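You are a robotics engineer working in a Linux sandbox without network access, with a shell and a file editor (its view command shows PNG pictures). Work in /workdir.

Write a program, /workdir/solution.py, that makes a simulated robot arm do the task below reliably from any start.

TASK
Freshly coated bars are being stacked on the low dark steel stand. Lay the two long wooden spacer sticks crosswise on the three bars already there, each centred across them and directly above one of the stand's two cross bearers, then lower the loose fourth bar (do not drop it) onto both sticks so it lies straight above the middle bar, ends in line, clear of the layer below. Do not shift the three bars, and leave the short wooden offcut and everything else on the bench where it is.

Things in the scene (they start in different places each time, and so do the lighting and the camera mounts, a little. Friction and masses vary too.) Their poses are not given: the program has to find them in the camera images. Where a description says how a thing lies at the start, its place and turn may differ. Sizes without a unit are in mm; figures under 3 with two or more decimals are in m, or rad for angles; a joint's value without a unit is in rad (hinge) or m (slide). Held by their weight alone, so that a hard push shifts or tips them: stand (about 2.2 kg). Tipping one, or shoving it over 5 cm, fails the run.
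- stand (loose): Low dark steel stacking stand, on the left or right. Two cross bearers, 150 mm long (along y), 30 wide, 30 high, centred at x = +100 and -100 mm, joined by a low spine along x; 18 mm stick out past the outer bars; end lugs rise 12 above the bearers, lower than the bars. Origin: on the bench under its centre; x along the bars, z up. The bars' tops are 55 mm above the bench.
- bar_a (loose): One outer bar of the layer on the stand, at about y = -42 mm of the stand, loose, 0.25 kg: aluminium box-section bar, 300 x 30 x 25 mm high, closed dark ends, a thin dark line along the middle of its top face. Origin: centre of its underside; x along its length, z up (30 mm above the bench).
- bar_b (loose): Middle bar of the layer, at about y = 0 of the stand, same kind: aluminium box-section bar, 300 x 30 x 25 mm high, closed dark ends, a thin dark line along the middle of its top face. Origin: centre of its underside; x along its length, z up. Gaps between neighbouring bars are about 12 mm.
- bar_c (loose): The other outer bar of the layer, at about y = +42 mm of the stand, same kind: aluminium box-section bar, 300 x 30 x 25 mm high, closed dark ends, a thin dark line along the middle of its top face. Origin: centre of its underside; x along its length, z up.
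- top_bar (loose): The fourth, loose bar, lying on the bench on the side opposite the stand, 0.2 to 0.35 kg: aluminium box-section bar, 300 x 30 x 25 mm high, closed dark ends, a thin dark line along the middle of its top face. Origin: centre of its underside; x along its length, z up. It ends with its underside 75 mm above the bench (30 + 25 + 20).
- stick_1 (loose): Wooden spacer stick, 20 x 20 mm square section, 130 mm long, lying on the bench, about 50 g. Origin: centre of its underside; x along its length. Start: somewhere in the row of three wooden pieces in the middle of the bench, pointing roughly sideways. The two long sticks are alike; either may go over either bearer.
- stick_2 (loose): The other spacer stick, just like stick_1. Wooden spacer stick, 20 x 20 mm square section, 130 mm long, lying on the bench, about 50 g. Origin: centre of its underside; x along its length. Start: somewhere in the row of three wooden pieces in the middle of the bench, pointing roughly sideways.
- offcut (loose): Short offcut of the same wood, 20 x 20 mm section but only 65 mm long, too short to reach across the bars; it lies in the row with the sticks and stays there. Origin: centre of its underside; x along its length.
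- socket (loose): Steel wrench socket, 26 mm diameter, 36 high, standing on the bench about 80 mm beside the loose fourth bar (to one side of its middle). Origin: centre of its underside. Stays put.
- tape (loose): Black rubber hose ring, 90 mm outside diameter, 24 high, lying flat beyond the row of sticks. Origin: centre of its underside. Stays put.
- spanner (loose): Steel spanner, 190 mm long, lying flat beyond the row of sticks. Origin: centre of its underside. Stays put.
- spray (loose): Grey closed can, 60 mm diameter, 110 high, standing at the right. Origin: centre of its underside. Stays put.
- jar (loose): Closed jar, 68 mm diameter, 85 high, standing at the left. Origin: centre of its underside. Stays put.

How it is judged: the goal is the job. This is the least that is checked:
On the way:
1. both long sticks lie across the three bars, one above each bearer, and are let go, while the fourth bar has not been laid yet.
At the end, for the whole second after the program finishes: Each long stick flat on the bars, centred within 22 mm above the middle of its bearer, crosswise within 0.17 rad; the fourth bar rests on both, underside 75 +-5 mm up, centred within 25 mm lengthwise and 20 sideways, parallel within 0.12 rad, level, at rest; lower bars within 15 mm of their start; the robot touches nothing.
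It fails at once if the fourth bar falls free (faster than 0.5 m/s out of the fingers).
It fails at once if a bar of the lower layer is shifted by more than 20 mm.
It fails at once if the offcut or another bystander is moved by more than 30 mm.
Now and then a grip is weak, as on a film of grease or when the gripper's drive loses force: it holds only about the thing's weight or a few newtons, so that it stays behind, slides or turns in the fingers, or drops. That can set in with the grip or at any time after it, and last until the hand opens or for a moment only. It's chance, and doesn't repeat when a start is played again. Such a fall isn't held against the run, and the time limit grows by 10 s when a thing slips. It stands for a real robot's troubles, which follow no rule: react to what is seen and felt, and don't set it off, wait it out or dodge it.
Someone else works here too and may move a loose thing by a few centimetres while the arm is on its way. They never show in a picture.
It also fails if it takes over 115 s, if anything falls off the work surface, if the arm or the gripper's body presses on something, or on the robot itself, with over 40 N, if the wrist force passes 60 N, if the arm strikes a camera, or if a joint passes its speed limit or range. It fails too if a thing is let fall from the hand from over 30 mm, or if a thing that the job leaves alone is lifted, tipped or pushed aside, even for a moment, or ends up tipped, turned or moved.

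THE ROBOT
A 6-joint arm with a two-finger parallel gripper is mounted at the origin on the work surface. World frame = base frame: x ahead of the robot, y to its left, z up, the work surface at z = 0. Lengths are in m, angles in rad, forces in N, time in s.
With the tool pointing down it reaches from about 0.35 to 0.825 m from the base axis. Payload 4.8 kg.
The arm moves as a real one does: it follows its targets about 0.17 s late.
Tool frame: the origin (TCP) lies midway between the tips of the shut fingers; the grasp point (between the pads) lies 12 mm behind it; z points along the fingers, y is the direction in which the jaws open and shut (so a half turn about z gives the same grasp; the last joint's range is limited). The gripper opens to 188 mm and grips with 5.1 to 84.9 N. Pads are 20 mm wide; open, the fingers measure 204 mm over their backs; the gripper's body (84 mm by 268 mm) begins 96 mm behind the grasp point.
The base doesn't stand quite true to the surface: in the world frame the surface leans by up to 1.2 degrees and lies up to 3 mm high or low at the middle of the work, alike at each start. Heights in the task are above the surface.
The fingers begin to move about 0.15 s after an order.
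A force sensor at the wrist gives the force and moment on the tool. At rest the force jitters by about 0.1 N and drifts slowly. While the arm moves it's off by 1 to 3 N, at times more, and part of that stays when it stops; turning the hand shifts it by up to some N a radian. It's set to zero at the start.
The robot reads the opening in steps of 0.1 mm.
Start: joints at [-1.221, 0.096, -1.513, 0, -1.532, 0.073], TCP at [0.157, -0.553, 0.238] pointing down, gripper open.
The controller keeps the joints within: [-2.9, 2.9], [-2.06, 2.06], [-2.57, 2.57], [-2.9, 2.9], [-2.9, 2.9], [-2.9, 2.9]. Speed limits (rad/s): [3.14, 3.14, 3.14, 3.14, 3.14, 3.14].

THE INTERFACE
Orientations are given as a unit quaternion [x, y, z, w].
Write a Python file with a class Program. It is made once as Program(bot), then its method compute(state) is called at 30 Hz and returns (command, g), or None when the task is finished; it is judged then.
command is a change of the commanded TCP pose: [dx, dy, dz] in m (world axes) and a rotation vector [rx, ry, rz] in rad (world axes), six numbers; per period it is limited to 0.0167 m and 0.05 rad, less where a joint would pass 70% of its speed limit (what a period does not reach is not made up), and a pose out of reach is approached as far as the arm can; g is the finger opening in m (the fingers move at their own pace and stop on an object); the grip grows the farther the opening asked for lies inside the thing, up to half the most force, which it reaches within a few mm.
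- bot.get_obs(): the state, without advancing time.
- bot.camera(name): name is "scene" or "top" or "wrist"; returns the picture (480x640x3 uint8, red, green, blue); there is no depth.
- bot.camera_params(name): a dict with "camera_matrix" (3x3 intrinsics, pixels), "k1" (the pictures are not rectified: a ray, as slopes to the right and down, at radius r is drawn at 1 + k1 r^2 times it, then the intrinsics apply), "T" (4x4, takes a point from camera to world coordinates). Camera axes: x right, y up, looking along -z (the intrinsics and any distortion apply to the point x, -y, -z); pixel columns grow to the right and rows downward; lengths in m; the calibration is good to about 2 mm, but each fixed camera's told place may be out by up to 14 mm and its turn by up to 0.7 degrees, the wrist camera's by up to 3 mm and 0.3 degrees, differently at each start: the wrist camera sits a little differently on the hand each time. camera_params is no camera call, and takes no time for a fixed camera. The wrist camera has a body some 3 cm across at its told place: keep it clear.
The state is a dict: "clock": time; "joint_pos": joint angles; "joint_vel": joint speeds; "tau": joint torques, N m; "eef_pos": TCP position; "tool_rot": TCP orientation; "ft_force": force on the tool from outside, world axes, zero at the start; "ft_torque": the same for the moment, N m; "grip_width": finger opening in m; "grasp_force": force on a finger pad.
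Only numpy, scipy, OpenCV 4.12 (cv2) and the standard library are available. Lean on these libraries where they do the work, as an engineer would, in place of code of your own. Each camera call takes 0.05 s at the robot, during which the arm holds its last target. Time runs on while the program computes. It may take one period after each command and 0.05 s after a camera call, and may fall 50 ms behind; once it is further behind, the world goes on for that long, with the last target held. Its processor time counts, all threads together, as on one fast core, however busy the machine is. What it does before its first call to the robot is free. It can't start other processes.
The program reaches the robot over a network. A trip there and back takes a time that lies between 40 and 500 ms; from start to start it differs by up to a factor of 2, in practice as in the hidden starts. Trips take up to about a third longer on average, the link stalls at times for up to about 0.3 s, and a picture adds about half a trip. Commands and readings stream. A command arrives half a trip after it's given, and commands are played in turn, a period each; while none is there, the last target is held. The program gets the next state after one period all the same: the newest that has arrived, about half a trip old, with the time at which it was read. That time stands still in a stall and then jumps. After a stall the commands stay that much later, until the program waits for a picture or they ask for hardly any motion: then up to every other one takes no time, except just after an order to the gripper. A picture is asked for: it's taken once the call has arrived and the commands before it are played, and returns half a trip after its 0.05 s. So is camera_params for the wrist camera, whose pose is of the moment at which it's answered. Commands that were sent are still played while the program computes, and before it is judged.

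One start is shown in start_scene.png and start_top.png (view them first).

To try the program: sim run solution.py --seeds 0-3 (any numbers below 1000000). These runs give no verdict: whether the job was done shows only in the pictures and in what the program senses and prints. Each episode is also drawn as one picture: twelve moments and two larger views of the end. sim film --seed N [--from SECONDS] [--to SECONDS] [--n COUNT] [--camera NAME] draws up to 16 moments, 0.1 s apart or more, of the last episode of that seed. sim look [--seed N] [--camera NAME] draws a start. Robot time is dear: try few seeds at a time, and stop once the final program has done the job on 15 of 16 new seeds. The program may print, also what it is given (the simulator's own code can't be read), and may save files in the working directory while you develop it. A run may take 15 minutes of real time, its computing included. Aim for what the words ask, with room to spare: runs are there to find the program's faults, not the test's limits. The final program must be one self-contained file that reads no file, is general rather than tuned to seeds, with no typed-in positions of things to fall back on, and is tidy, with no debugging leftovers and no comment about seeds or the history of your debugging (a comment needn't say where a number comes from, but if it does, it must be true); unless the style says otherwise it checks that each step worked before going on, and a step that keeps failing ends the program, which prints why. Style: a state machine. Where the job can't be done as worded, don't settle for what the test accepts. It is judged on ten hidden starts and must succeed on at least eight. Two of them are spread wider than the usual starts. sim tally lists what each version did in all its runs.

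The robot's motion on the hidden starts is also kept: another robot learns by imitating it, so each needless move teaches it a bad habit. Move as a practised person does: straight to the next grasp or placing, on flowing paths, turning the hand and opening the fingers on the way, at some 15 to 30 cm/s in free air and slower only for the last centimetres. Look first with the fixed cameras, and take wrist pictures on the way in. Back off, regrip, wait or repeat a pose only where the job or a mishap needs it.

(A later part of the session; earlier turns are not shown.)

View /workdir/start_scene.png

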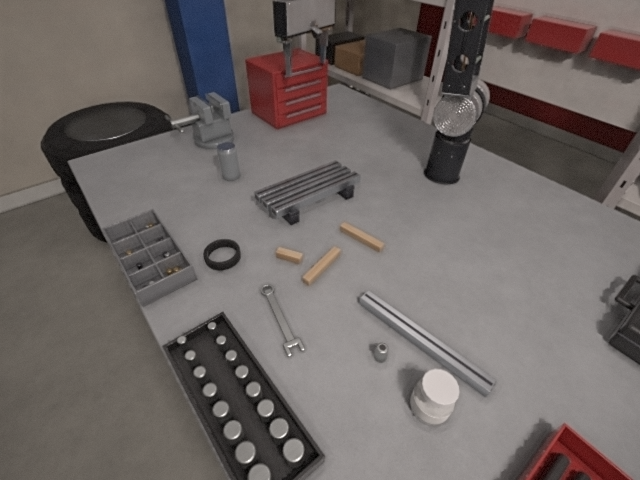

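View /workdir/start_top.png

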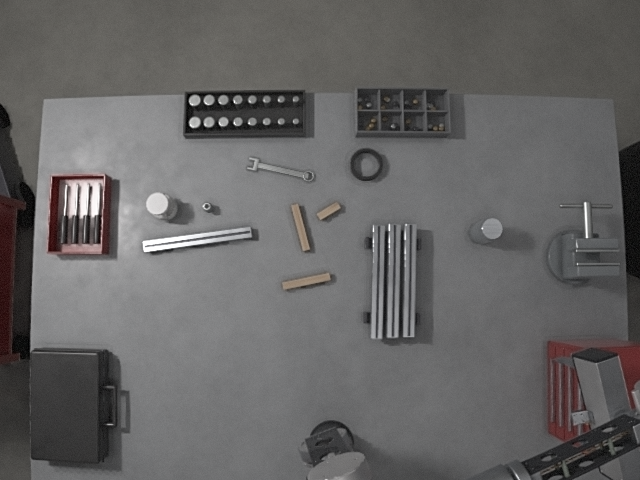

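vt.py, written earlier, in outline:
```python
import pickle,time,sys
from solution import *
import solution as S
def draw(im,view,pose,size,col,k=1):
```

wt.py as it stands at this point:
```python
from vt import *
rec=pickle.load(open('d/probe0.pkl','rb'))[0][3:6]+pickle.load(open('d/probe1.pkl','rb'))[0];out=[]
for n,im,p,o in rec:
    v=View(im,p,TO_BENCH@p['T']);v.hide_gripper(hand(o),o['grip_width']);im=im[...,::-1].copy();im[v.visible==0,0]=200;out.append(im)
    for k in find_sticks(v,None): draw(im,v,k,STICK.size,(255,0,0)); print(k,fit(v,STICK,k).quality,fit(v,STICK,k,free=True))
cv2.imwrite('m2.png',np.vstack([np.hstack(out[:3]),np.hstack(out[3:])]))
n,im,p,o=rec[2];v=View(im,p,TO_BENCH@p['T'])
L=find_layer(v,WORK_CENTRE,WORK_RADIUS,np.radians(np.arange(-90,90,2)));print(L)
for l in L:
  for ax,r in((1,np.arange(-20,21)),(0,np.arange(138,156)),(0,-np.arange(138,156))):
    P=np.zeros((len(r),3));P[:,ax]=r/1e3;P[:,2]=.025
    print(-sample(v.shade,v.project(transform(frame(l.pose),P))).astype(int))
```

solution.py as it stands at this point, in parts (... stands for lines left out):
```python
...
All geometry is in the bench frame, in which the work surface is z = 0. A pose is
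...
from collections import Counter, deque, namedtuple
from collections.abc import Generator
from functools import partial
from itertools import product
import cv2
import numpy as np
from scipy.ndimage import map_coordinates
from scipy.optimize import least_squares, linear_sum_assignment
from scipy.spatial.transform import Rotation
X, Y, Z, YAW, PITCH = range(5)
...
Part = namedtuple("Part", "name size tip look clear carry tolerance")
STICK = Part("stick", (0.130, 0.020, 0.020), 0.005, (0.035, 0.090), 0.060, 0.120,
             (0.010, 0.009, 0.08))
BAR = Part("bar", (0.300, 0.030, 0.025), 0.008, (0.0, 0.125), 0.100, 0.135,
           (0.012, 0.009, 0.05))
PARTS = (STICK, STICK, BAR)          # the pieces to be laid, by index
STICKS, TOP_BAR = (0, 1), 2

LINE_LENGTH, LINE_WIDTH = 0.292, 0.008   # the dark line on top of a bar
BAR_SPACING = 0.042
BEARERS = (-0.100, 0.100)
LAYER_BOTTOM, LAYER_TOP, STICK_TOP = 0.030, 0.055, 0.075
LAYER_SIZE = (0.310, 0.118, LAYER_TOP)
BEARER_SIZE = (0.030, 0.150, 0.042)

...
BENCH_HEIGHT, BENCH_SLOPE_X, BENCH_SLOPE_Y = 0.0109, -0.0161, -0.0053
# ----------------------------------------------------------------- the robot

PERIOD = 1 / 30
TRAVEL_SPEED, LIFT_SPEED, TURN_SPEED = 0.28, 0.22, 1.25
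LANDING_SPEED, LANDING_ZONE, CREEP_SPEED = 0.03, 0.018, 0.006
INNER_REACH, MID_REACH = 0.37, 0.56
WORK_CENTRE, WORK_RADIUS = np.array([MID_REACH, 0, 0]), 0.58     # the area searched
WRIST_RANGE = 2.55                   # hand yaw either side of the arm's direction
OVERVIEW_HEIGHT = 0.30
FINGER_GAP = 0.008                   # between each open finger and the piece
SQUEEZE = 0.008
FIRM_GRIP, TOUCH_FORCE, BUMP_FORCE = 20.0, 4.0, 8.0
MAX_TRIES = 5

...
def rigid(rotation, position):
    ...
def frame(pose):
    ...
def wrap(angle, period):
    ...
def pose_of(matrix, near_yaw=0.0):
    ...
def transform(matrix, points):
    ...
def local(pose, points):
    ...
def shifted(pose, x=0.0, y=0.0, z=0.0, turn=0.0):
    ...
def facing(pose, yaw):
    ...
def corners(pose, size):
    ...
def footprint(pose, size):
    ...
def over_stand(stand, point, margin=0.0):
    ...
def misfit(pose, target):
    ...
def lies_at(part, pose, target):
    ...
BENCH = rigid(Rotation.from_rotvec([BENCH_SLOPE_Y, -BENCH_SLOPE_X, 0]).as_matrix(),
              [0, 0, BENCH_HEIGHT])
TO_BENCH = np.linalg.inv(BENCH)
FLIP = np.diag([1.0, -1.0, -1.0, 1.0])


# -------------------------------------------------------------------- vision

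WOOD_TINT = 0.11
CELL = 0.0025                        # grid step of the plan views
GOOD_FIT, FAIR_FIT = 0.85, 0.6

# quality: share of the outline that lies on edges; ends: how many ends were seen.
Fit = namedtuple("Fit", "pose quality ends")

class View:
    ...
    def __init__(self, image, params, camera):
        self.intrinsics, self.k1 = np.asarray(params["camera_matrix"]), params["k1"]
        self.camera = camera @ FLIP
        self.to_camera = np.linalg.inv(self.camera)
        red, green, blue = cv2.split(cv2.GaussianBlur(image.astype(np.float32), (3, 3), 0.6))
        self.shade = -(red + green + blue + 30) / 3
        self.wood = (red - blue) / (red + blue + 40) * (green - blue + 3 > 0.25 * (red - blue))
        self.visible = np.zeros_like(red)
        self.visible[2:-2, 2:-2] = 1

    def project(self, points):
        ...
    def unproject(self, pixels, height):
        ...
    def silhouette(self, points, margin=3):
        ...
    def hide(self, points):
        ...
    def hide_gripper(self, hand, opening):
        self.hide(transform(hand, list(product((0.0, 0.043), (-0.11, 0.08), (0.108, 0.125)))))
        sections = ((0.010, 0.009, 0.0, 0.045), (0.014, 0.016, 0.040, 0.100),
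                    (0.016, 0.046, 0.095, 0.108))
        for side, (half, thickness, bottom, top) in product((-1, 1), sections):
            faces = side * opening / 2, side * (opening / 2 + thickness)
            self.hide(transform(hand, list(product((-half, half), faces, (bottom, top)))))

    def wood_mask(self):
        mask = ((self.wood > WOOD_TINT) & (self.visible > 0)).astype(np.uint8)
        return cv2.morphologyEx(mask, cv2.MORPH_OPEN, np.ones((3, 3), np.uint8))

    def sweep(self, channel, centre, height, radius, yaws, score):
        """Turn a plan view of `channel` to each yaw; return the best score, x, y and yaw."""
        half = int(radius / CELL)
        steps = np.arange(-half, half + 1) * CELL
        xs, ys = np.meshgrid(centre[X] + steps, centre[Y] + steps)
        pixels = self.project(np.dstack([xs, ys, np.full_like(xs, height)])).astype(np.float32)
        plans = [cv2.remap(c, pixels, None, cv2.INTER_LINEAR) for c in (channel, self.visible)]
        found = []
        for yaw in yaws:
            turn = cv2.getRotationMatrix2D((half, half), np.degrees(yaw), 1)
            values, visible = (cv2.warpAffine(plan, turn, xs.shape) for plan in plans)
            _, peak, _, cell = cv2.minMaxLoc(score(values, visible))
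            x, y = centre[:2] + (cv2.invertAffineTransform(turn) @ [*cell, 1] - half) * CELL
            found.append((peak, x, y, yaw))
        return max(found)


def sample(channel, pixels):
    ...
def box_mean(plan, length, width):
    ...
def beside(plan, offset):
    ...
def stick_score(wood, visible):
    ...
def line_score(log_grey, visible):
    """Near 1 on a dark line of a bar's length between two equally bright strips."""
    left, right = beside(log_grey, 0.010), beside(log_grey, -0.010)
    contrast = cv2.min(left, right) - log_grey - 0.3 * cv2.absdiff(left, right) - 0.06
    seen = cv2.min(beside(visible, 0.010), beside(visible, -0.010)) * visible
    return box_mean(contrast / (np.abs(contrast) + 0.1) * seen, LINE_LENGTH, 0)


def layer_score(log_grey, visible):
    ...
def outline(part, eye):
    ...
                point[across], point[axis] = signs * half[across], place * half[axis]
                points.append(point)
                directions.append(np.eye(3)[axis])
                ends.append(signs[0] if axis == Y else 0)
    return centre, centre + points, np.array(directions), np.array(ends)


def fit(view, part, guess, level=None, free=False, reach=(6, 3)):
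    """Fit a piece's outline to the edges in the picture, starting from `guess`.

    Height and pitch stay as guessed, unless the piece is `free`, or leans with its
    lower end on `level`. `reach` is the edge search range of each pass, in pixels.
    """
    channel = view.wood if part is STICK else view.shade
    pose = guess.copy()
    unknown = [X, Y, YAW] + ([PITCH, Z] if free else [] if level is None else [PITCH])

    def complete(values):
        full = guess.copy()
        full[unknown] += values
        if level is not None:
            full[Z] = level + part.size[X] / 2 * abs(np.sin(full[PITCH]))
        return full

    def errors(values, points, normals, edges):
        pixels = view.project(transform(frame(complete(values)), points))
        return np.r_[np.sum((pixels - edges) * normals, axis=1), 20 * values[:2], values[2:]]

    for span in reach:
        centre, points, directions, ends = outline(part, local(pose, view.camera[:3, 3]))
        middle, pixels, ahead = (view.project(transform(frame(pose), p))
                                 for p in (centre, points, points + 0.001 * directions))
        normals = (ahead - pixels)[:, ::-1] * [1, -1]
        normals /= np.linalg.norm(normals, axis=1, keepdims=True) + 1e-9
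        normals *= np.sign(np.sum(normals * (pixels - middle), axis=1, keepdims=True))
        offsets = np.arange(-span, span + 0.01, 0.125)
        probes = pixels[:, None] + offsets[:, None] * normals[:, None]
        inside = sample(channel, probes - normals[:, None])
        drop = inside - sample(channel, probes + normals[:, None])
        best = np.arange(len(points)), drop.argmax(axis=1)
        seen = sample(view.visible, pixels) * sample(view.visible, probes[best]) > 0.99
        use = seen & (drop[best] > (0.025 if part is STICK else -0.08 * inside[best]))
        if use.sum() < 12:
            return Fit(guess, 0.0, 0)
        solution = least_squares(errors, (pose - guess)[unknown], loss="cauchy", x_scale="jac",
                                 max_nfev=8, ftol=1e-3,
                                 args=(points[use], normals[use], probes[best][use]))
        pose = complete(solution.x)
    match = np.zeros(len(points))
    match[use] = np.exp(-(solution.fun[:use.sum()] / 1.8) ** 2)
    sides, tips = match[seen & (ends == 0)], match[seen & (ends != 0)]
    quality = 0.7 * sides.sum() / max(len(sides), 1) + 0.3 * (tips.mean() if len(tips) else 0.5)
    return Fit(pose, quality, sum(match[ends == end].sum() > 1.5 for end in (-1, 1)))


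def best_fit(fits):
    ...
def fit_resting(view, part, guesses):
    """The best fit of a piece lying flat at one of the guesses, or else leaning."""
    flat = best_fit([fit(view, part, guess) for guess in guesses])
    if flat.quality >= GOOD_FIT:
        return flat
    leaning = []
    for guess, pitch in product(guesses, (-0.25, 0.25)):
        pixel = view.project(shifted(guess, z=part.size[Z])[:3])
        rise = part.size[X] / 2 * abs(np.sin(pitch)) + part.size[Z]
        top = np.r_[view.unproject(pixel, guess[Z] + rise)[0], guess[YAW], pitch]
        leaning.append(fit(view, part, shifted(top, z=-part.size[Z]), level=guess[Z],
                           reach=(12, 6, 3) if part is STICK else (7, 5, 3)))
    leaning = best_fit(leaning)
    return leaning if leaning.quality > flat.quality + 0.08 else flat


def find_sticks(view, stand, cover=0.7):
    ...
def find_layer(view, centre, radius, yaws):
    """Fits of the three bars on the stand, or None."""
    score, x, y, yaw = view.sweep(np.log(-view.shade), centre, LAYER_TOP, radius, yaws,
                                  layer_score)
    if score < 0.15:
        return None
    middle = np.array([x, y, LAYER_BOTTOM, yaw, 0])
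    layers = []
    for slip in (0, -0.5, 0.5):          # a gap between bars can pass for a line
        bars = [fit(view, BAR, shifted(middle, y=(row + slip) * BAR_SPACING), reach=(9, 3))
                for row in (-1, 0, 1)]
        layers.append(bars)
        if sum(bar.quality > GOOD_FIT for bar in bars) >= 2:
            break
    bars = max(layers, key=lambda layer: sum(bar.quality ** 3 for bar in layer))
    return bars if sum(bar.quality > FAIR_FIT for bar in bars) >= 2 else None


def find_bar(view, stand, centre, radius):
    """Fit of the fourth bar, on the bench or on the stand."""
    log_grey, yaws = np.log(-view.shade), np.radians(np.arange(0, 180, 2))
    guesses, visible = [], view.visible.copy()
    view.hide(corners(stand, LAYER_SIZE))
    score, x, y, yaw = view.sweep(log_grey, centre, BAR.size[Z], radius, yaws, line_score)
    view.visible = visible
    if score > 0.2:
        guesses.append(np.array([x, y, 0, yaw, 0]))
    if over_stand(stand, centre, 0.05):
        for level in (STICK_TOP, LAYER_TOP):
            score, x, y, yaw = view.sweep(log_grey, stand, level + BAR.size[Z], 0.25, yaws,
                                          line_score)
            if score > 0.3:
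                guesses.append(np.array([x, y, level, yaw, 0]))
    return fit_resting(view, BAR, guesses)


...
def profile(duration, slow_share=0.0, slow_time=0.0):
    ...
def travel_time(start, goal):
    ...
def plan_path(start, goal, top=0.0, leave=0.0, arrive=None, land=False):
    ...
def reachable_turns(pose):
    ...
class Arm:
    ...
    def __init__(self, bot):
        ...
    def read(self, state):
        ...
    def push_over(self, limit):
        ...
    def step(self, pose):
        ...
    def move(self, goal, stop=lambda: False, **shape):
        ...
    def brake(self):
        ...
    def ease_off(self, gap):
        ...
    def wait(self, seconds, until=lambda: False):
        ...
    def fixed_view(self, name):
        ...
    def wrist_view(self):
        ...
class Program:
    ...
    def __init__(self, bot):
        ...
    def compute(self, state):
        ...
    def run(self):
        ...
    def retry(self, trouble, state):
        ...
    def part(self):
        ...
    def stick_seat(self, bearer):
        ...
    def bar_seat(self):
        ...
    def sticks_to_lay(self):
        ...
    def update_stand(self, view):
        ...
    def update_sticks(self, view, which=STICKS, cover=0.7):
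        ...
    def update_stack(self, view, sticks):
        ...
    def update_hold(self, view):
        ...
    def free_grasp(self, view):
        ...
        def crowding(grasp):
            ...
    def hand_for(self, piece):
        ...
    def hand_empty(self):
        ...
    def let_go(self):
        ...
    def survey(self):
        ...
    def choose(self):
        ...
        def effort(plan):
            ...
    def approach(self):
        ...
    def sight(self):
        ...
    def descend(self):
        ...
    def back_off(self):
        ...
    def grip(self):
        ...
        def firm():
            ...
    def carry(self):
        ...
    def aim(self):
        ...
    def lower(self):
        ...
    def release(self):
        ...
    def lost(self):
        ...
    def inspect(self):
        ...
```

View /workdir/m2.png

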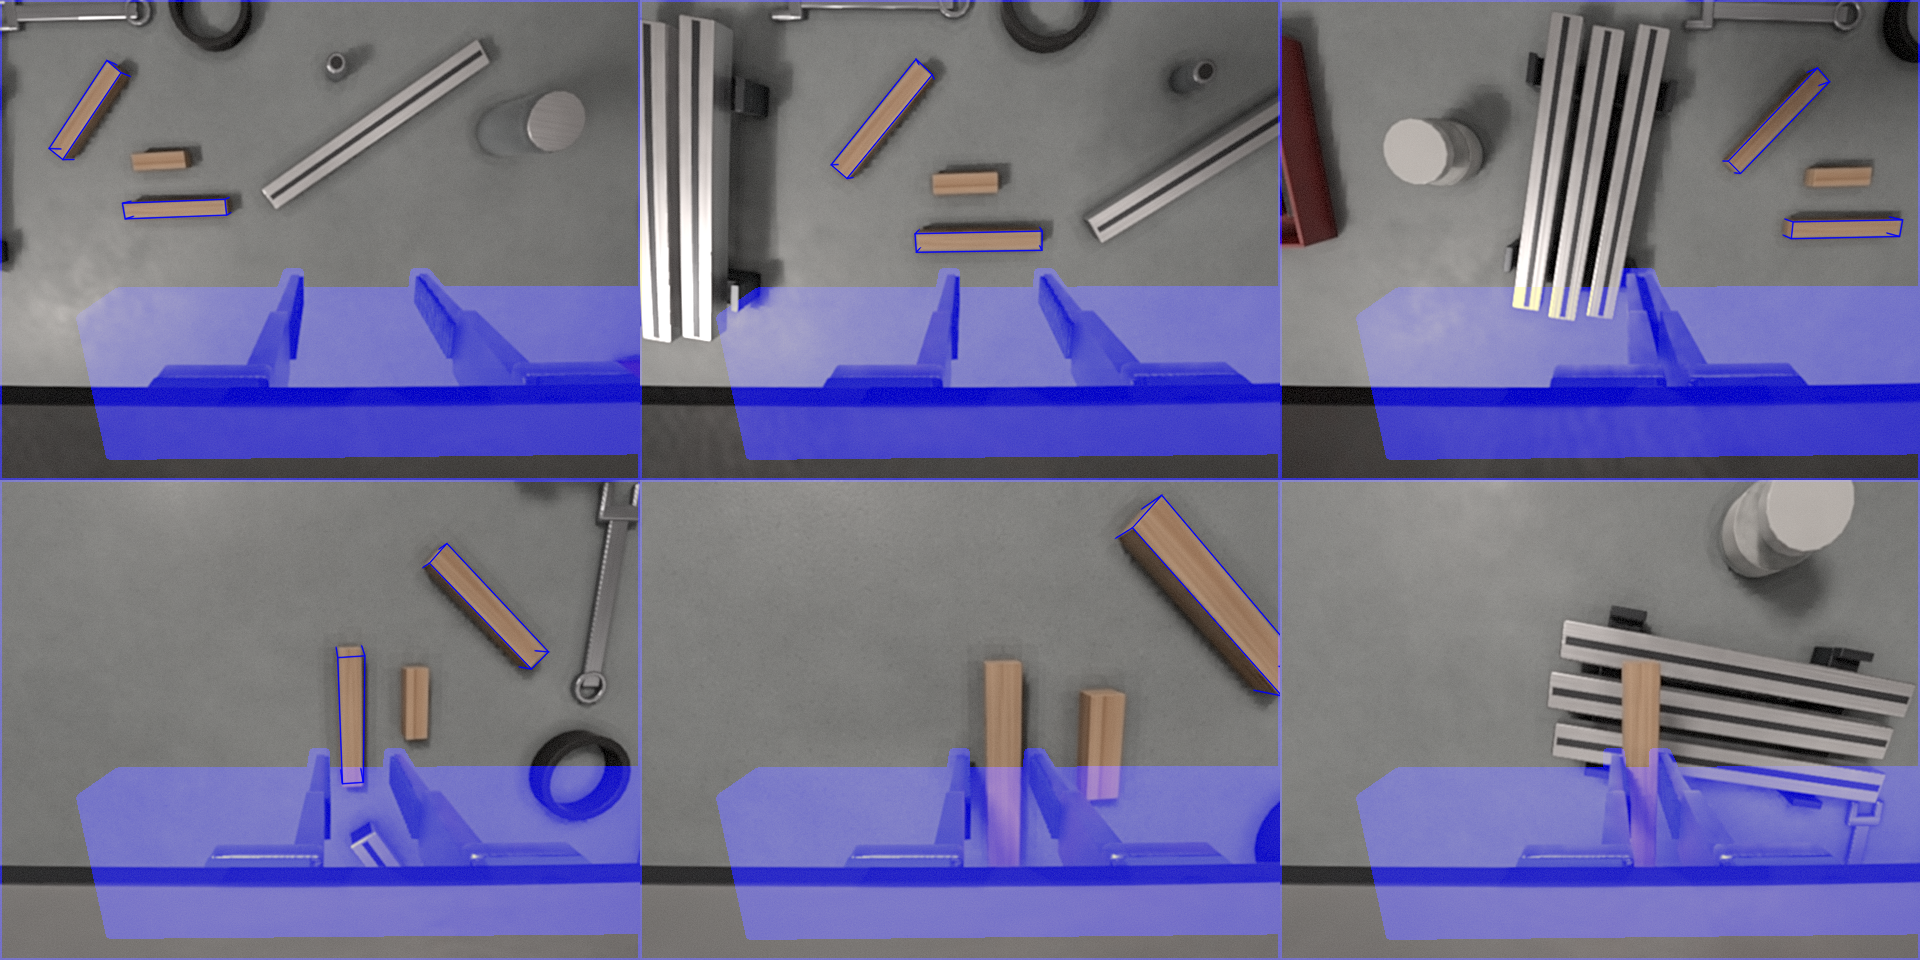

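```bash
cd /workdir; cat > t.py <<'E'
from vt import *
rec,_=pickle.load(open('d/probe0.pkl','rb')); p=rec[0][2]
for s in range(0,48,3):
    im=cv2.imread(f'looks/top_{s}.png');v=View(im[...,::-1],p,TO_BENCH@p['T']);w=v.wood[150:340,130:500]
    print(s,np.sort(w.ravel())[[-100,-500,-1000,-1500,-3000,-30000]])
n,im,p,o=rec[4];v=View(im,p,TO_BENCH@p['T'])
for sl in(np.s_[218:260,330],np.s_[241,390:412]):
  print(im[sl].T,(v.wood[sl]*100).astype(int),im[sl][:,0].astype(int)-im[sl][:,2])
cv2.imwrite('m.png',np.vstack([np.hstack([cv2.resize(cv2.imread(f'looks/top_{s}.png')[150:350,130:500],None,fx=2.5,fy=2.5,interpolation=cv2.INTER_CUBIC) for s in r]) for r in((13,27),(44,35),(14,21))]))
E
python3 t.py
```

View /workdir/m.png

```text
0 [ 0.1483  0.1219  0.0884  0.0307  0.0073 -0.0061]
3 [ 0.1394  0.1142  0.0839  0.027  -0.0007 -0.0105]
6 [ 0.1258  0.1038  0.0744  0.0289  0.0049 -0.0022]
9 [0.1594 0.1283 0.1026 0.0498 0.0209 0.0154]
12 [ 0.1398  0.113   0.0752  0.0216 -0.0001 -0.0078]
15 [0.1291 0.1055 0.0771 0.0338 0.0135 0.0083]
18 [ 0.1356  0.1081  0.0769  0.0278  0.0027 -0.0034]
21 [0.1282 0.105  0.0744 0.0289 0.0063 0.0004]
24 [ 0.1405  0.1185  0.0893  0.0331  0.0039 -0.0024]
27 [ 0.1412  0.1153  0.0859  0.0301  0.0002 -0.    ]
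30 [0.1394 0.1183 0.0891 0.0375 0.0069 0.0004]
33 [0.1506 0.1274 0.0958 0.0383 0.0062 0.0016]
36 [ 0.1293  0.1029  0.0751  0.0232 -0.     -0.0117]
39 [0.13   0.1099 0.0805 0.032  0.0105 0.0062]
42 [0.1419 0.1184 0.0869 0.0346 0.0074 0.0002]
45 [ 0.1567  0.119   0.0898  0.0375  0.0052 -0.0036]
[[114 108 106  92  91  65  52  54  53  58  61  75  90 121 150 163 166 172 168 168 171 167 174 175 171 173 168 166 167 174 169 162 139 119 113 113 108 115 116 118 120 119]
 [113 107 105  91  90  64  50  51  47  49  48  58  69  95 122 132 134 140 136 136 139 135 142 143 140 141 136 134 136 144 142 139 122 107 106 109 106 114 115 117 119 118]
 [111 104 103  89  87  61  47  48  43  43  39  45  52  75  99 107 109 114 110 109 113 109 116 117 114 114 109 108 110 120 119 120 107  97  99 105 102 111 112 114 116 115]] [ 1  1  1  1  1  2  3  4  7 11 15 18 20 19 18 17 18 18 18 18 18 18 17 17 17 18 18 18 17 16 15 13 11  8  5  3  2  1  1  1  1  1] [ 3  4  3  3  4  4  5  6 10 15 22 30 38 46 51 56 57 58 58 59 58 58 58 58 57 59 59 58 57 54 50 42 32 22 14  8  6  4  4  4  4  4]
[[171 172 171 172 172 171 168 170 173 162 132 103  97 101 105 116 122 126 125 121 124 125]
 [138 140 138 139 139 139 136 139 145 138 113  90  89  97 103 115 121 125 124 121 123 124]
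 [111 113 112 113 113 113 110 114 122 118  98  79  82  93 100 113 119 123 121 118 120 122]] [18 18 18 18 18 18 17 17 15 13 12 10  6  3  2  1  1  1  1  1  1  1] [60 59 59 59 59 58 58 56 51 44 34 24 15  8  5  3  3  3  4  3  4  3]
```

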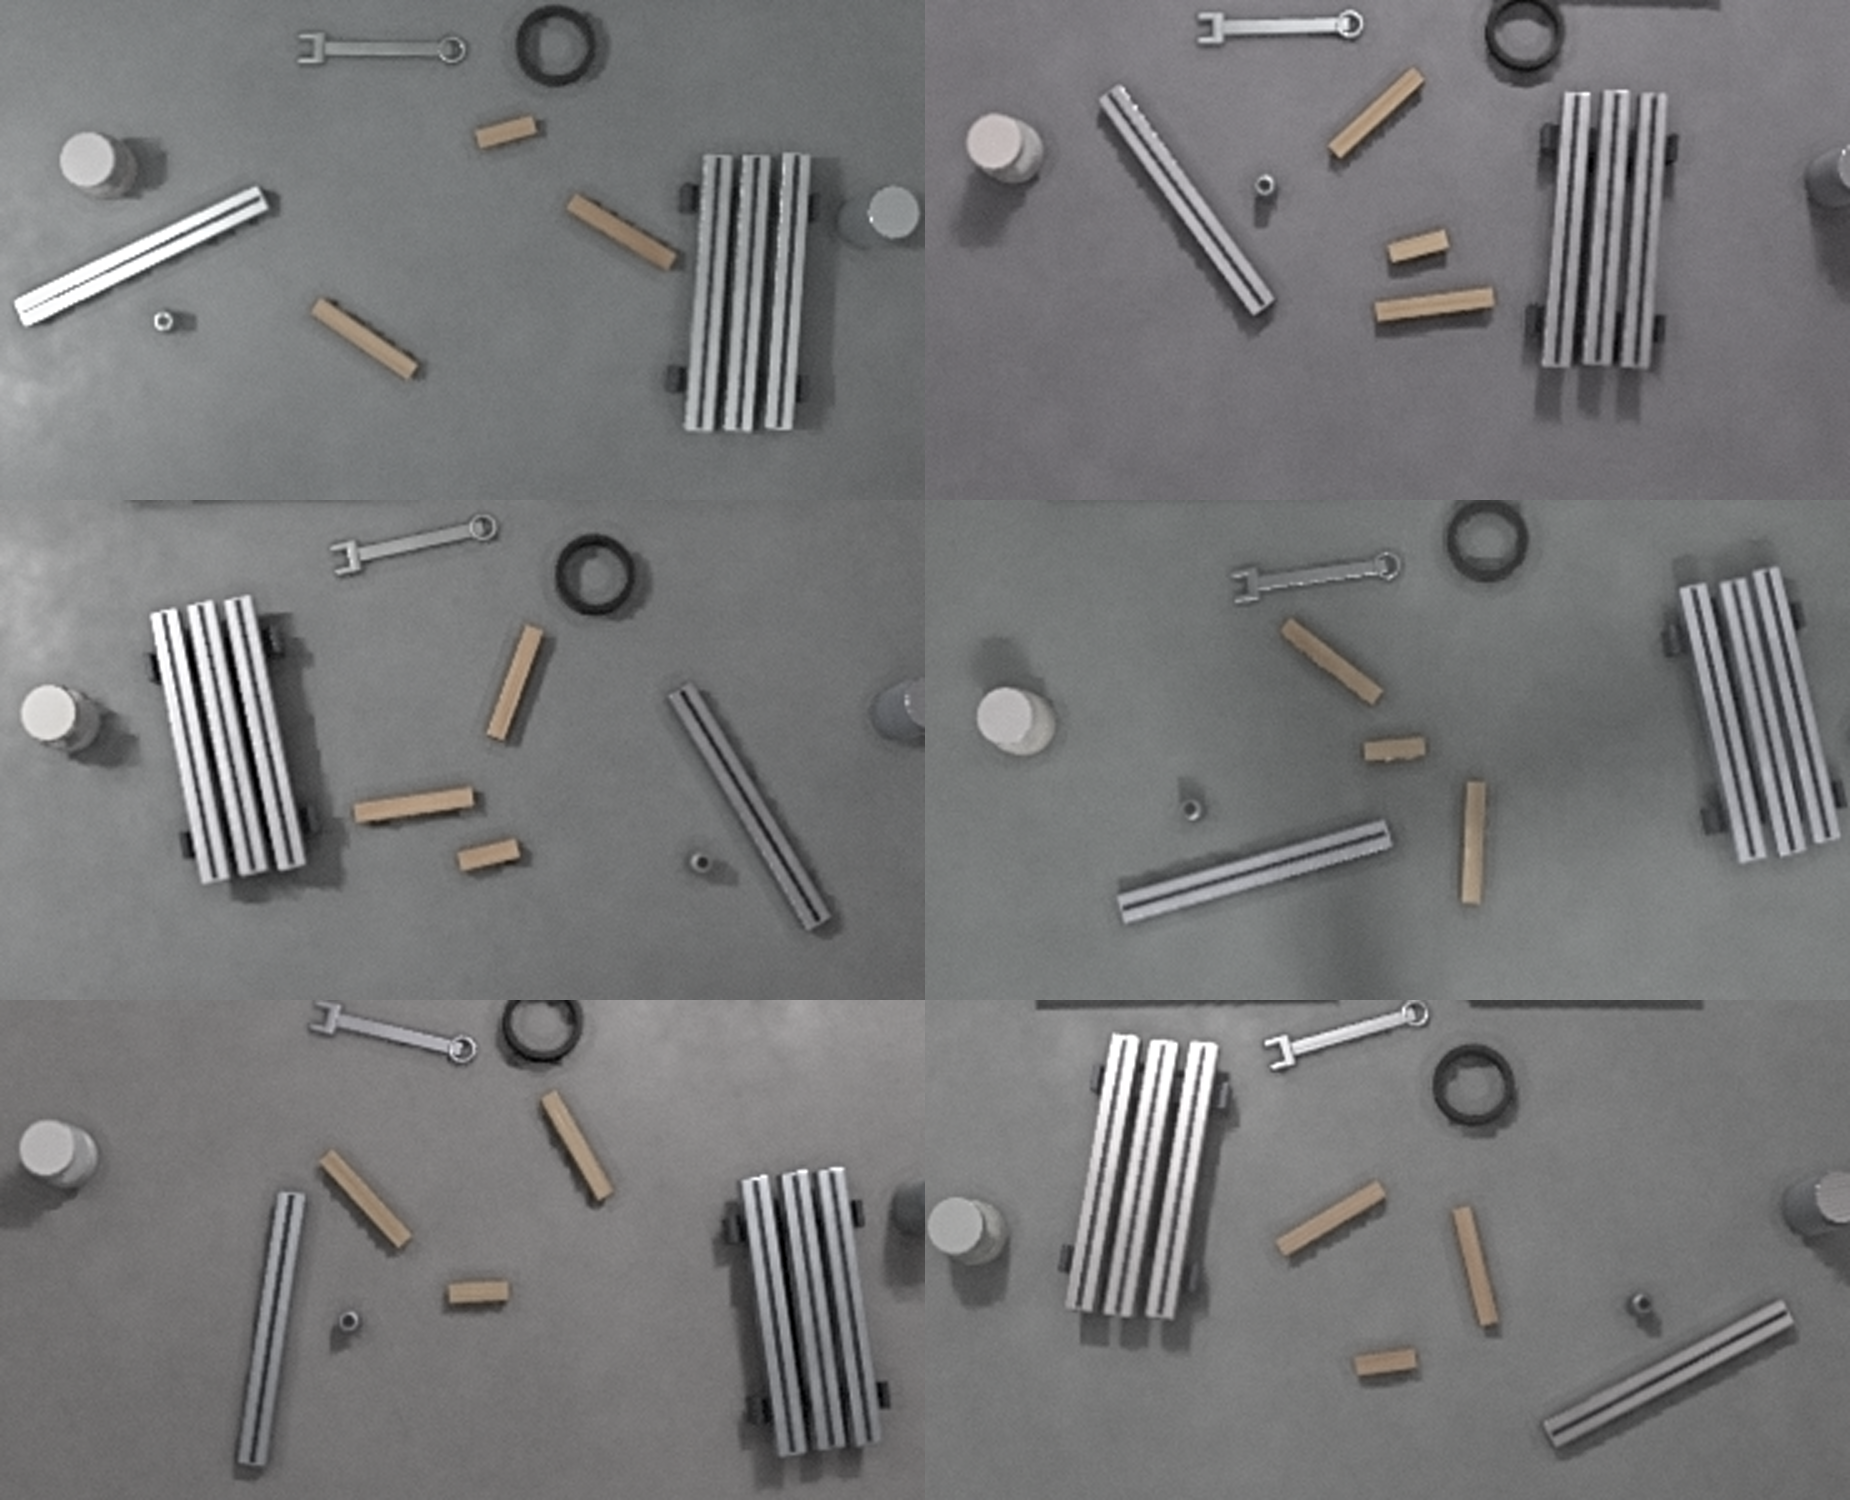

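```bash
cd /workdir; cat > ed.py <<'E'
def edit(*pairs):
    s=open('/workdir/solution.py').read()
    for a,b in zip(pairs[::2],pairs[1::2]):
        assert s.count(a)==1,(s.count(a),a)
        s=s.replace(a,b)
    open('/workdir/solution.py','w').write(s)
E
python3 - <<'E'
from ed import edit
edit("0.292, 0.008 ","0.292, 0.006 ","WOOD_TINT = 0.11","WOOD_TINT = 0.065",
'''cv2.split(cv2.GaussianBlur(image.astype(np.float32), (3, 3), 0.6))
        self.shade = -(red + green + blue + 30) / 3
        self.wood = (red - blue) / (red + blue + 40) * (green - blue + 3 > 0.25 * (red - blue))
''','''cv2.split(image.astype(np.float32))
        self.grey = (red + green + blue) / 3
        glare = 4 * np.maximum(self.grey - 225, 0)       # makes up for clipped highlights
        self.log_grey = np.log(self.grey + glare + 10)
        self.tint = red - blue * np.median(red[::8, ::8] / (blue[::8, ::8] + 0.1))
        self.wood = ((self.tint > WOOD_TINT * (red + blue + 40))
                     & (green - blue > 0.2 * (red - blue)))
''',
'''        self.hide(transform(hand, list(product((0.0, 0.043), (-0.11, 0.08), (0.108, 0.125)))))
''','''        body_row = self.project(transform(hand, [0.013, 0, 0.108]))[1]
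        self.visible[int(body_row):] = 0
''',"(0.016, 0.046, 0.095, 0.108)","(0.018, 0.040, 0.100, 0.108)",
"((self.wood > WOOD_TINT) & ","(self.wood & ",
'''        found = []
        for yaw in yaws:''','''        plans[1] *= xs < WORK_FRONT
        found = []
        for yaw in yaws:''',
"WRIST_RANGE = 2.55 ","WORK_FRONT = 0.88\nWRIST_RANGE = 2.55 ",
'''    contrast = cv2.min(left, right) - log_grey - 0.3''','''    middle = (log_grey + cv2.erode(log_grey, np.ones((3, 1), np.uint8))) / 2
    contrast = cv2.min(left, right) - middle - 0.3''',
'''def fit(view, part''','''def edge_strength(view, part, pixels, outward):
    """How much each pixel looks like the rim of the wood or the line; above 1 is an edge."""
    inner, outer = sample(view.grey, pixels - outward), sample(view.grey, pixels + outward)
    if part is BAR:
        return (outer - inner) / 8
    tint = sample(view.tint, pixels - 2 * outward) - sample(view.tint, pixels + 2 * outward)
    return (tint + np.minimum(0.2 * np.abs(outer - inner), 0.5 * tint)) / 8


def fit(view, part''',
"    channel = view.wood if part is STICK else view.shade\n","",
'''        inside = sample(channel, probes - normals[:, None])
        drop = inside - sample(channel, probes + normals[:, None])
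        best = np.arange(len(points)), drop.argmax(axis=1)
''','''        strength = edge_strength(view, part, probes, normals[:, None])
        best = np.arange(len(points)), strength.argmax(axis=1)
        weights = np.where(points[:, Z] > 0.9 * part.size[Z], 1, 0.3)   # low edges are dim
''',"(drop[best] > (0.025 if part is STICK else -0.08 * inside[best]))","(strength[best] > 1)",
"args=(points[use], normals[use], probes[best][use]))","args=(points[use], (weights[:, None] * normals)[use],\n                                       probes[best][use]))",
"leaning if leaning.quality > flat.quality + 0.08 else flat","leaning if leaning.quality > flat.quality + 0.12 else flat",
'''view.sweep(np.log(-view.shade), centre, LAYER_TOP, radius, yaws,
                                  layer_score)''',"view.sweep(view.log_grey, centre, LAYER_TOP, radius, yaws, layer_score)",
"log_grey, yaws = np.log(-view.shade), ","log_grey, yaws = view.log_grey, ",
)
E
python3 vt.py 0 48; sed -i '/^for l in L/,$d' wt.py; python3 wt.py
cat > t.py <<'E'
from vt import *
rec,_=pickle.load(open('d/probe0.pkl','rb')); p=rec[0][2]
for s in range(0,48):
    im=cv2.imread(f'looks/top_{s}.png');v=View(im[...,::-1],p,TO_BENCH@p['T']);ya=np.radians(np.arange(0,180,2))
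    a=v.sweep(v.log_grey,WORK_CENTRE,.055,WORK_RADIUS,ya,layer_score);v.hide(corners(np.array([a[1],a[2],0,a[3],0]),LAYER_SIZE))
    a2=v.sweep(v.log_grey,WORK_CENTRE,.055,WORK_RADIUS,ya,layer_score)
    b=v.sweep(v.log_grey,WORK_CENTRE,.025,WORK_RADIUS,ya,line_score);v.hide(corners(np.array([b[1],b[2],0.025,b[3],0]),(.3,0,0)))
    c=v.sweep(v.log_grey,WORK_CENTRE,.025,WORK_RADIUS,ya,line_score);print(s,np.round([a[0],a2[0],b[0],c[0]],2),end='; ')
E
python3 t.py
```

```text
0 [0.87 0.98 0.99] [array([0., 0.]), array([0., 0.])] 0.99 2 [ 0.6104 -0.2398  0.      2.1283  0.    ] [0.34 0.04 0.32]
1 [0.73 0.73 0.68] [array([0., 0.]), array([0., 0.])] 0.93 2 [0.5329 0.376  0.     1.797  0.    ] [0.36 0.04 0.27]
2 [0.89 0.81 0.71] [array([0., 0.]), array([0., 0.])] 0.88 1 [ 0.4641 -0.3055  0.      0.2588  0.    ] [0.35 0.04 0.28]
3 [0.93 0.6  0.79] [array([0., 0.]), array([0., 0.])] 0.9 2 [0.5957 0.2811 0.     2.4517 0.    ] [0.35 0.04 0.28]
4 [0.87 0.89 0.88] [array([0., 0.]), array([0., 0.])] 0.88 2 [ 0.5928 -0.3633  0.      0.6476  0.    ] [0.34 0.04 0.28]
5 [0.94 0.92 0.89] [array([0., 0.]), array([0., 0.])] 0.96 2 [0.5061 0.2778 0.     1.7121 0.    ] [0.31 0.04 0.28]
6 [0.97 0.94 0.94] [array([0., 0.]), array([0., 0.])] 0.95 2 [ 0.5584 -0.2618  0.      0.1405  0.    ] [0.41 0.04 0.36]
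7 [0.98 0.97 0.97] [array([0., 0.]), array([0., 0.])] 0.95 2 [0.5869 0.283  0.     0.9739 0.    ] [0.35 0.04 0.36]
8 [0.96 0.97 0.98] [array([0., 0.]), array([0., 0.])] 0.94 2 [ 0.5913 -0.2133  0.      0.1764  0.    ] [0.34 0.05 0.31]
9 [0.93 0.92 0.91] [array([0., 0.]), array([0., 0.])] 0.9 2 [0.5209 0.2687 0.     0.1533 0.    ] [0.32 0.04 0.28]
10 [0.94 0.89 0.94] [array([0., 0.]), array([0., 0.])] 0.99 2 [ 0.5672 -0.3201  0.0246  1.4424 -0.1649] [0.3  0.03 0.26]
11 [0.86 0.84 0.85] [array([0., 0.]), array([0., 0.])] 0.88 2 [ 0.4097 -0.171   0.      2.2919  0.    ] [0.32 0.03 0.27]
12 [0.94 0.75 0.78] [array([0., 0.]), array([0., 0.])] 0.97 2 [0.4896 0.4289 0.     2.0126 0.    ] [0.33 0.04 0.24]
13 [0.62 0.82 0.86] [array([0., 0.]), array([0., 0.])] 0.87 1 [0.5386 0.3745 0.     2.0103 0.    ] [0.31 0.03 0.24]
14 [0.74 0.65 0.93] [array([0., 0.]), array([0., 0.])] 0.94 2 [0.4595 0.2288 0.     2.9933 0.    ] [0.31 0.04 0.23]
15 [0.81 0.89 0.87] [array([0., 0.]), array([0., 0.])] 0.89 2 [ 0.4954 -0.3212  0.      1.417   0.    ] [0.28 0.03 0.24]
16 [0.67 0.84 0.8 ] [array([0., 0.]), array([0., 0.])] 0.86 1 [0.4646 0.3108 0.     0.7053 0.    ] [0.33 0.04 0.27]
17 [0.98 0.98 0.98] [array([0., 0.]), array([0., 0.])] 0.95 2 [ 0.491  -0.2021  0.      0.0753  0.    ] [0.28 0.03 0.23]
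18 [0.89 0.91 0.93] [array([0., 0.]), array([0., 0.])] 0.88 2 [0.6065 0.2872 0.     0.5963 0.    ] [0.27 0.03 0.24]
19 [0.85 0.87 0.75] [array([0., 0.]), array([0., 0.])] 0.9 2 [0.5014 0.4041 0.     1.3958 0.    ] [0.31 0.04 0.32]
20 [0.84 0.92 0.85] [array([0., 0.]), array([0., 0.])] 0.92 2 [0.4815 0.3785 0.     2.7288 0.    ] [0.33 0.03 0.24]
21 [0.64 0.62 0.76] [array([0., 0.]), array([0., 0.])] 0.89 2 [ 0.4047 -0.2821  0.      2.0247  0.    ] [0.33 0.03 0.27]
22 [0.97 0.57 0.97] [array([0., 0.]), array([0., 0.])] 0.99 2 [0.458  0.1747 0.     0.696  0.    ] [0.29 0.03 0.26]
23 [0.89 0.89 0.89] [array([0., 0.]), array([0., 0.])] 0.85 1 [ 0.4985 -0.2582  0.      0.082   0.    ] [0.28 0.03 0.26]
24 [0.51 0.87 0.85] [array([0., 0.]), array([0., 0.])] 0.9 2 [0.4399 0.3341 0.     0.8366 0.    ] [0.3  0.03 0.24]
25 [0.84 0.84 0.84] [array([0., 0.]), array([0., 0.])] 0.86 1 [ 0.5787 -0.3233  0.      1.8141  0.    ] [0.31 0.03 0.26]
26 [0.86 0.86 0.86] [array([0., 0.]), array([0., 0.])] 0.99 2 [ 0.5615 -0.3066  0.0233  1.3762 -0.1559] [0.29 0.04 0.36]
27 [0.83 0.68 0.65] [array([0., 0.]), array([0., 0.])] 0.9 2 [0.6011 0.243  0.     0.6271 0.    ] [0.42 0.04 0.36]
28 [0.88 0.86 0.85] [array([0., 0.]), array([0., 0.])] 0.87 1 [ 0.4059 -0.2253  0.      3.0327  0.    ] [0.38 0.04 0.36]
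29 [0.97 0.74 0.87] [array([0., 0.]), array([0., 0.])] 0.99 2 [ 0.4133 -0.1901  0.      1.0841  0.    ] [0.37 0.04 0.37]
30 [0.98 0.65 0.72] [array([0., 0.]), array([0., 0.])] 0.97 2 [ 0.5517 -0.2751  0.      0.2171  0.    ] [0.44 0.04 0.35]
31 [0.86 0.85 0.86] [array([0., 0.]), array([0., 0.])] 0.91 2 [0.6103 0.2359 0.     2.3964 0.    ] [0.36 0.04 0.36]
32 [0.72 0.81 0.98] [array([0., 0.]), array([0., 0.])] 0.98 2 [0.6072 0.391  0.     2.689  0.    ] [0.41 0.04 0.35]
33 [0.97 0.72 0.71] [array([0., 0.]), array([0., 0.])] 0.99 2 [0.5606 0.2741 0.     2.1706 0.    ] [0.41 0.04 0.27]
34 [0.85 0.86 0.7 ] [array([0., 0.]), array([0., 0.])] 0.98 2 [ 0.5331 -0.3143  0.0054  2.7357  0.0357] [0.33 0.04 0.36]
35 [0.99 0.98 0.98] [array([0., 0.]), array([0., 0.])] 0.98 2 [0.4122 0.1677 0.     1.8409 0.    ] [0.34 0.04 0.35]
36 [0.97 0.97 0.97] [array([0., 0.]), array([0., 0.])] 0.91 2 [ 0.4554 -0.2094  0.      0.8637  0.    ] [0.33 0.04 0.34]
37 [0.97 0.96 0.92] [array([0., 0.]), array([0., 0.])] 0.98 2 [0.5656 0.2326 0.     0.0664 0.    ] [0.36 0.04 0.35]
38 [0.92 0.96 0.5 ] [array([0., 0.]), array([0., 0.])] 0.92 2 [ 0.4776 -0.3546  0.      1.8009  0.    ] [0.36 0.04 0.36]
39 [0.54 0.92 0.78] [array([0., 0.]), array([0., 0.])] 0.88 1 [0.4723 0.2257 0.     0.9097 0.    ] [0.35 0.03 0.31]
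40 [0.94 0.78 0.63] [array([0., 0.]), array([0., 0.])] 0.93 2 [0.5702 0.2084 0.     0.6404 0.    ] [0.38 0.04 0.32]
41 [0.98 0.98 0.98] [array([0., 0.]), array([0., 0.])] 0.99 2 [ 0.5014 -0.2861  0.      0.4321  0.    ] [0.32 0.04 0.36]
42 [0.96 0.98 0.98] [array([0., 0.]), array([0., 0.])] 0.91 2 [ 0.4655 -0.2754  0.      2.5164  0.    ] [0.37 0.04 0.37]
43 [0.93 0.75 0.57] [array([0., 0.]), array([0., 0.])] 0.98 2 [ 0.6369 -0.1992  0.      0.024   0.    ] [0.38 0.04 0.24]
44 [0.89 0.76 0.76] [array([0., 0.]), array([0., 0.])] 0.94 2 [ 0.4763 -0.2878  0.      0.515   0.    ] [0.32 0.03 0.24]
45 [0.98 0.97 0.97] [array([0., 0.]), array([0., 0.])] 0.99 2 [ 0.4493 -0.3095  0.      1.29    0.    ] [0.3  0.04 0.29]
46 [0.79 0.84 0.94] [array([0., 0.]), array([0., 0.])] 0.95 2 [ 0.6753 -0.3019  0.      2.9893  0.    ] [0.39 0.04 0.4 ]
47 [0.96 0.97 0.96] [array([0., 0.]), array([0., 0.])] 0.99 2 [ 0.5618 -0.2638  0.      2.3903  0.    ] [0.38 0.05 0.3 ]
[0.6312 0.1042 0.     2.4129 0.    ] 0.9663462048434086 Fit(pose=array([ 0.6321,  0.1144, -0.0135,  2.4463, -0.0552]), quality=np.float64(0.9907541465910292), ends=np.int64(2))
[0.5139 0.0071 0.     1.5966 0.    ] 0.9391722238970065 Fit(pose=array([ 0.509 ,  0.0232, -0.03  ,  1.5809, -0.1169]), quality=np.float64(0.9880277735818914), ends=np.int64(2))
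[0.6315 0.1    0.     2.3989 0.    ] 0.9020593432537305 Fit(pose=array([ 0.6317,  0.1015, -0.0045,  2.4202, -0.0767]), quality=np.float64(0.9123015270136288), ends=np.int64(2))
[0.513  0.0051 0.     1.5855 0.    ] 0.9080630872549857 Fit(pose=array([ 0.5122,  0.0049, -0.0031,  1.5885,  0.0155]), quality=np.float64(0.9213556923317414), ends=np.int64(2))
[0.6346 0.1019 0.     2.3991 0.    ] 0.9102824131793346 Fit(pose=array([ 0.6377,  0.0901, -0.0216,  2.4487,  0.165 ]), quality=np.float64(0.9240565264076078), ends=np.int64(2))
[0.5164 0.0068 0.     1.5827 0.    ] 0.9333546041807143 Fit(pose=array([ 0.5064, -0.0263, -0.0451,  1.6476,  0.2691]), quality=np.float64(0.9806108778193652), ends=np.int64(2))
[0.6337 0.102  0.     2.4025 0.    ] 0.9559590491852421 Fit(pose=array([ 0.6382,  0.1022, -0.008 ,  2.3781,  0.0608]), quality=np.float64(0.9841863231374945), ends=np.int64(2))
[0.5166 0.0068 0.     1.5855 0.    ] 0.9799837681615313 Fit(pose=array([ 0.5171,  0.0053, -0.0036,  1.5841,  0.0029]), quality=np.float64(0.9927367663487124), ends=np.int64(2))
[0.6328 0.1001 0.     2.3908 0.    ] 0.9343310165744785 Fit(pose=array([ 0.6391,  0.1017, -0.0083,  2.383 ,  0.0265]), quality=np.float64(0.992006989860953), ends=np.int64(1))
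[0.5162 0.0044 0.     1.5835 0.    ] 0.9691971515072533 Fit(pose=array([ 0.5179,  0.0035, -0.0101,  1.5818,  0.0179]), quality=np.float64(0.9869072802007937), ends=np.int64(1))
[0.4965 0.3019 0.0534 1.2503 0.963 ] 0.6381496563306468 Fit(pose=array([0.4905, 0.3073, 0.104 , 1.3415, 0.915 ]), quality=np.float64(0.7473812094287675), ends=np.int64(1))
[Fit(pose=array([ 0.5694,  0.2678,  0.03  , -0.1793,  0.    ]), quality=np.float64(0.9732294911529498), ends=np.int64(2)), Fit(pose=array([ 0.5683,  0.3105,  0.03  , -0.1788,  0.    ]), quality=np.float64(0.9699172127959796), ends=np.int64(2)), Fit(pose=array([ 0.5805,  0.3497,  0.03  , -0.1844,  0.    ]), quality=np.float64(0.961668381962689), ends=np.int64(2))]
0 [0.9  0.05 0.89 0.37]; 1 [0.81 0.15 0.78 0.72]; 2 [0.89 0.16 0.86 0.59]; 3 [0.88 0.13 0.87 0.63]; 4 [0.85 0.03 0.86 0.68]; 5 [0.85 0.05 0.9  0.38]; 6 [0.87 0.02 0.86 0.54]; 7 [0.9  0.15 0.88 0.79]; 8 [0.9  0.08 0.89 0.6 ]; 9 [0.86 0.06 0.86 0.7 ]; 10 [0.86 0.06 0.86 0.59]; 11 [0.86 0.14 0.84 0.68]; 12 [0.9  0.03 0.9  0.45]; 13 [0.88 0.06 0.84 0.47]; 14 [0.89 0.16 0.87 0.55]; 15 [0.87 0.05 0.87 0.65]; 16 [0.89 0.2  0.87 0.72]; 17 [0.87 0.13 0.86 0.67]; 18 [0.89 0.11 0.87 0.71]; 19 [0.84 0.03 0.87 0.39]; 20 [0.83 0.13 0.86 0.47]; 21 [0.85 0.13 0.86 0.67]; 22 [0.89 0.19 0.88 0.83]; 23 [0.89 0.1  0.87 0.73]; 24 [0.88 0.01 0.89 0.66]; 25 [0.84 0.12 0.88 0.73]; 26 [0.83 0.07 0.86 0.5 ]; 27 [0.88 0.16 0.87 0.75]; 28 [0.89 0.1  0.89 0.74]; 29 [0.86 0.09 0.88 0.73]; 30 [0.87 0.06 0.9  0.76]; 31 [0.84 0.11 0.85 0.51]; 32 [0.89 0.09 0.91 0.8 ]; 33 [0.9  0.05 0.88 0.32]; 34 [0.84 0.01 0.89 0.49]; 35 [0.87 0.05 0.85 0.49]; 36 [0.89 0.1  0.86 0.64]; 37 [0.85 0.04 0.9  0.7 ]; 38 [0.88 0.11 0.84 0.72]; 39 [0.87 0.09 0.88 0.75]; 40 [0.88 0.06 0.86 0.69]; 41 [0.9  0.11 0.89 0.67]; 42 [0.89 0.11 0.86 0.48]; 43 [0.93 0.13 0.88 0.72]; 44 [0.9  0.23 0.87 0.58]; 45 [0.9  0.03 0.88 0.35]; 46 [0.87 0.06 0.87 0.33]; 47 [0.91 0.15 0.87 0.75];
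```

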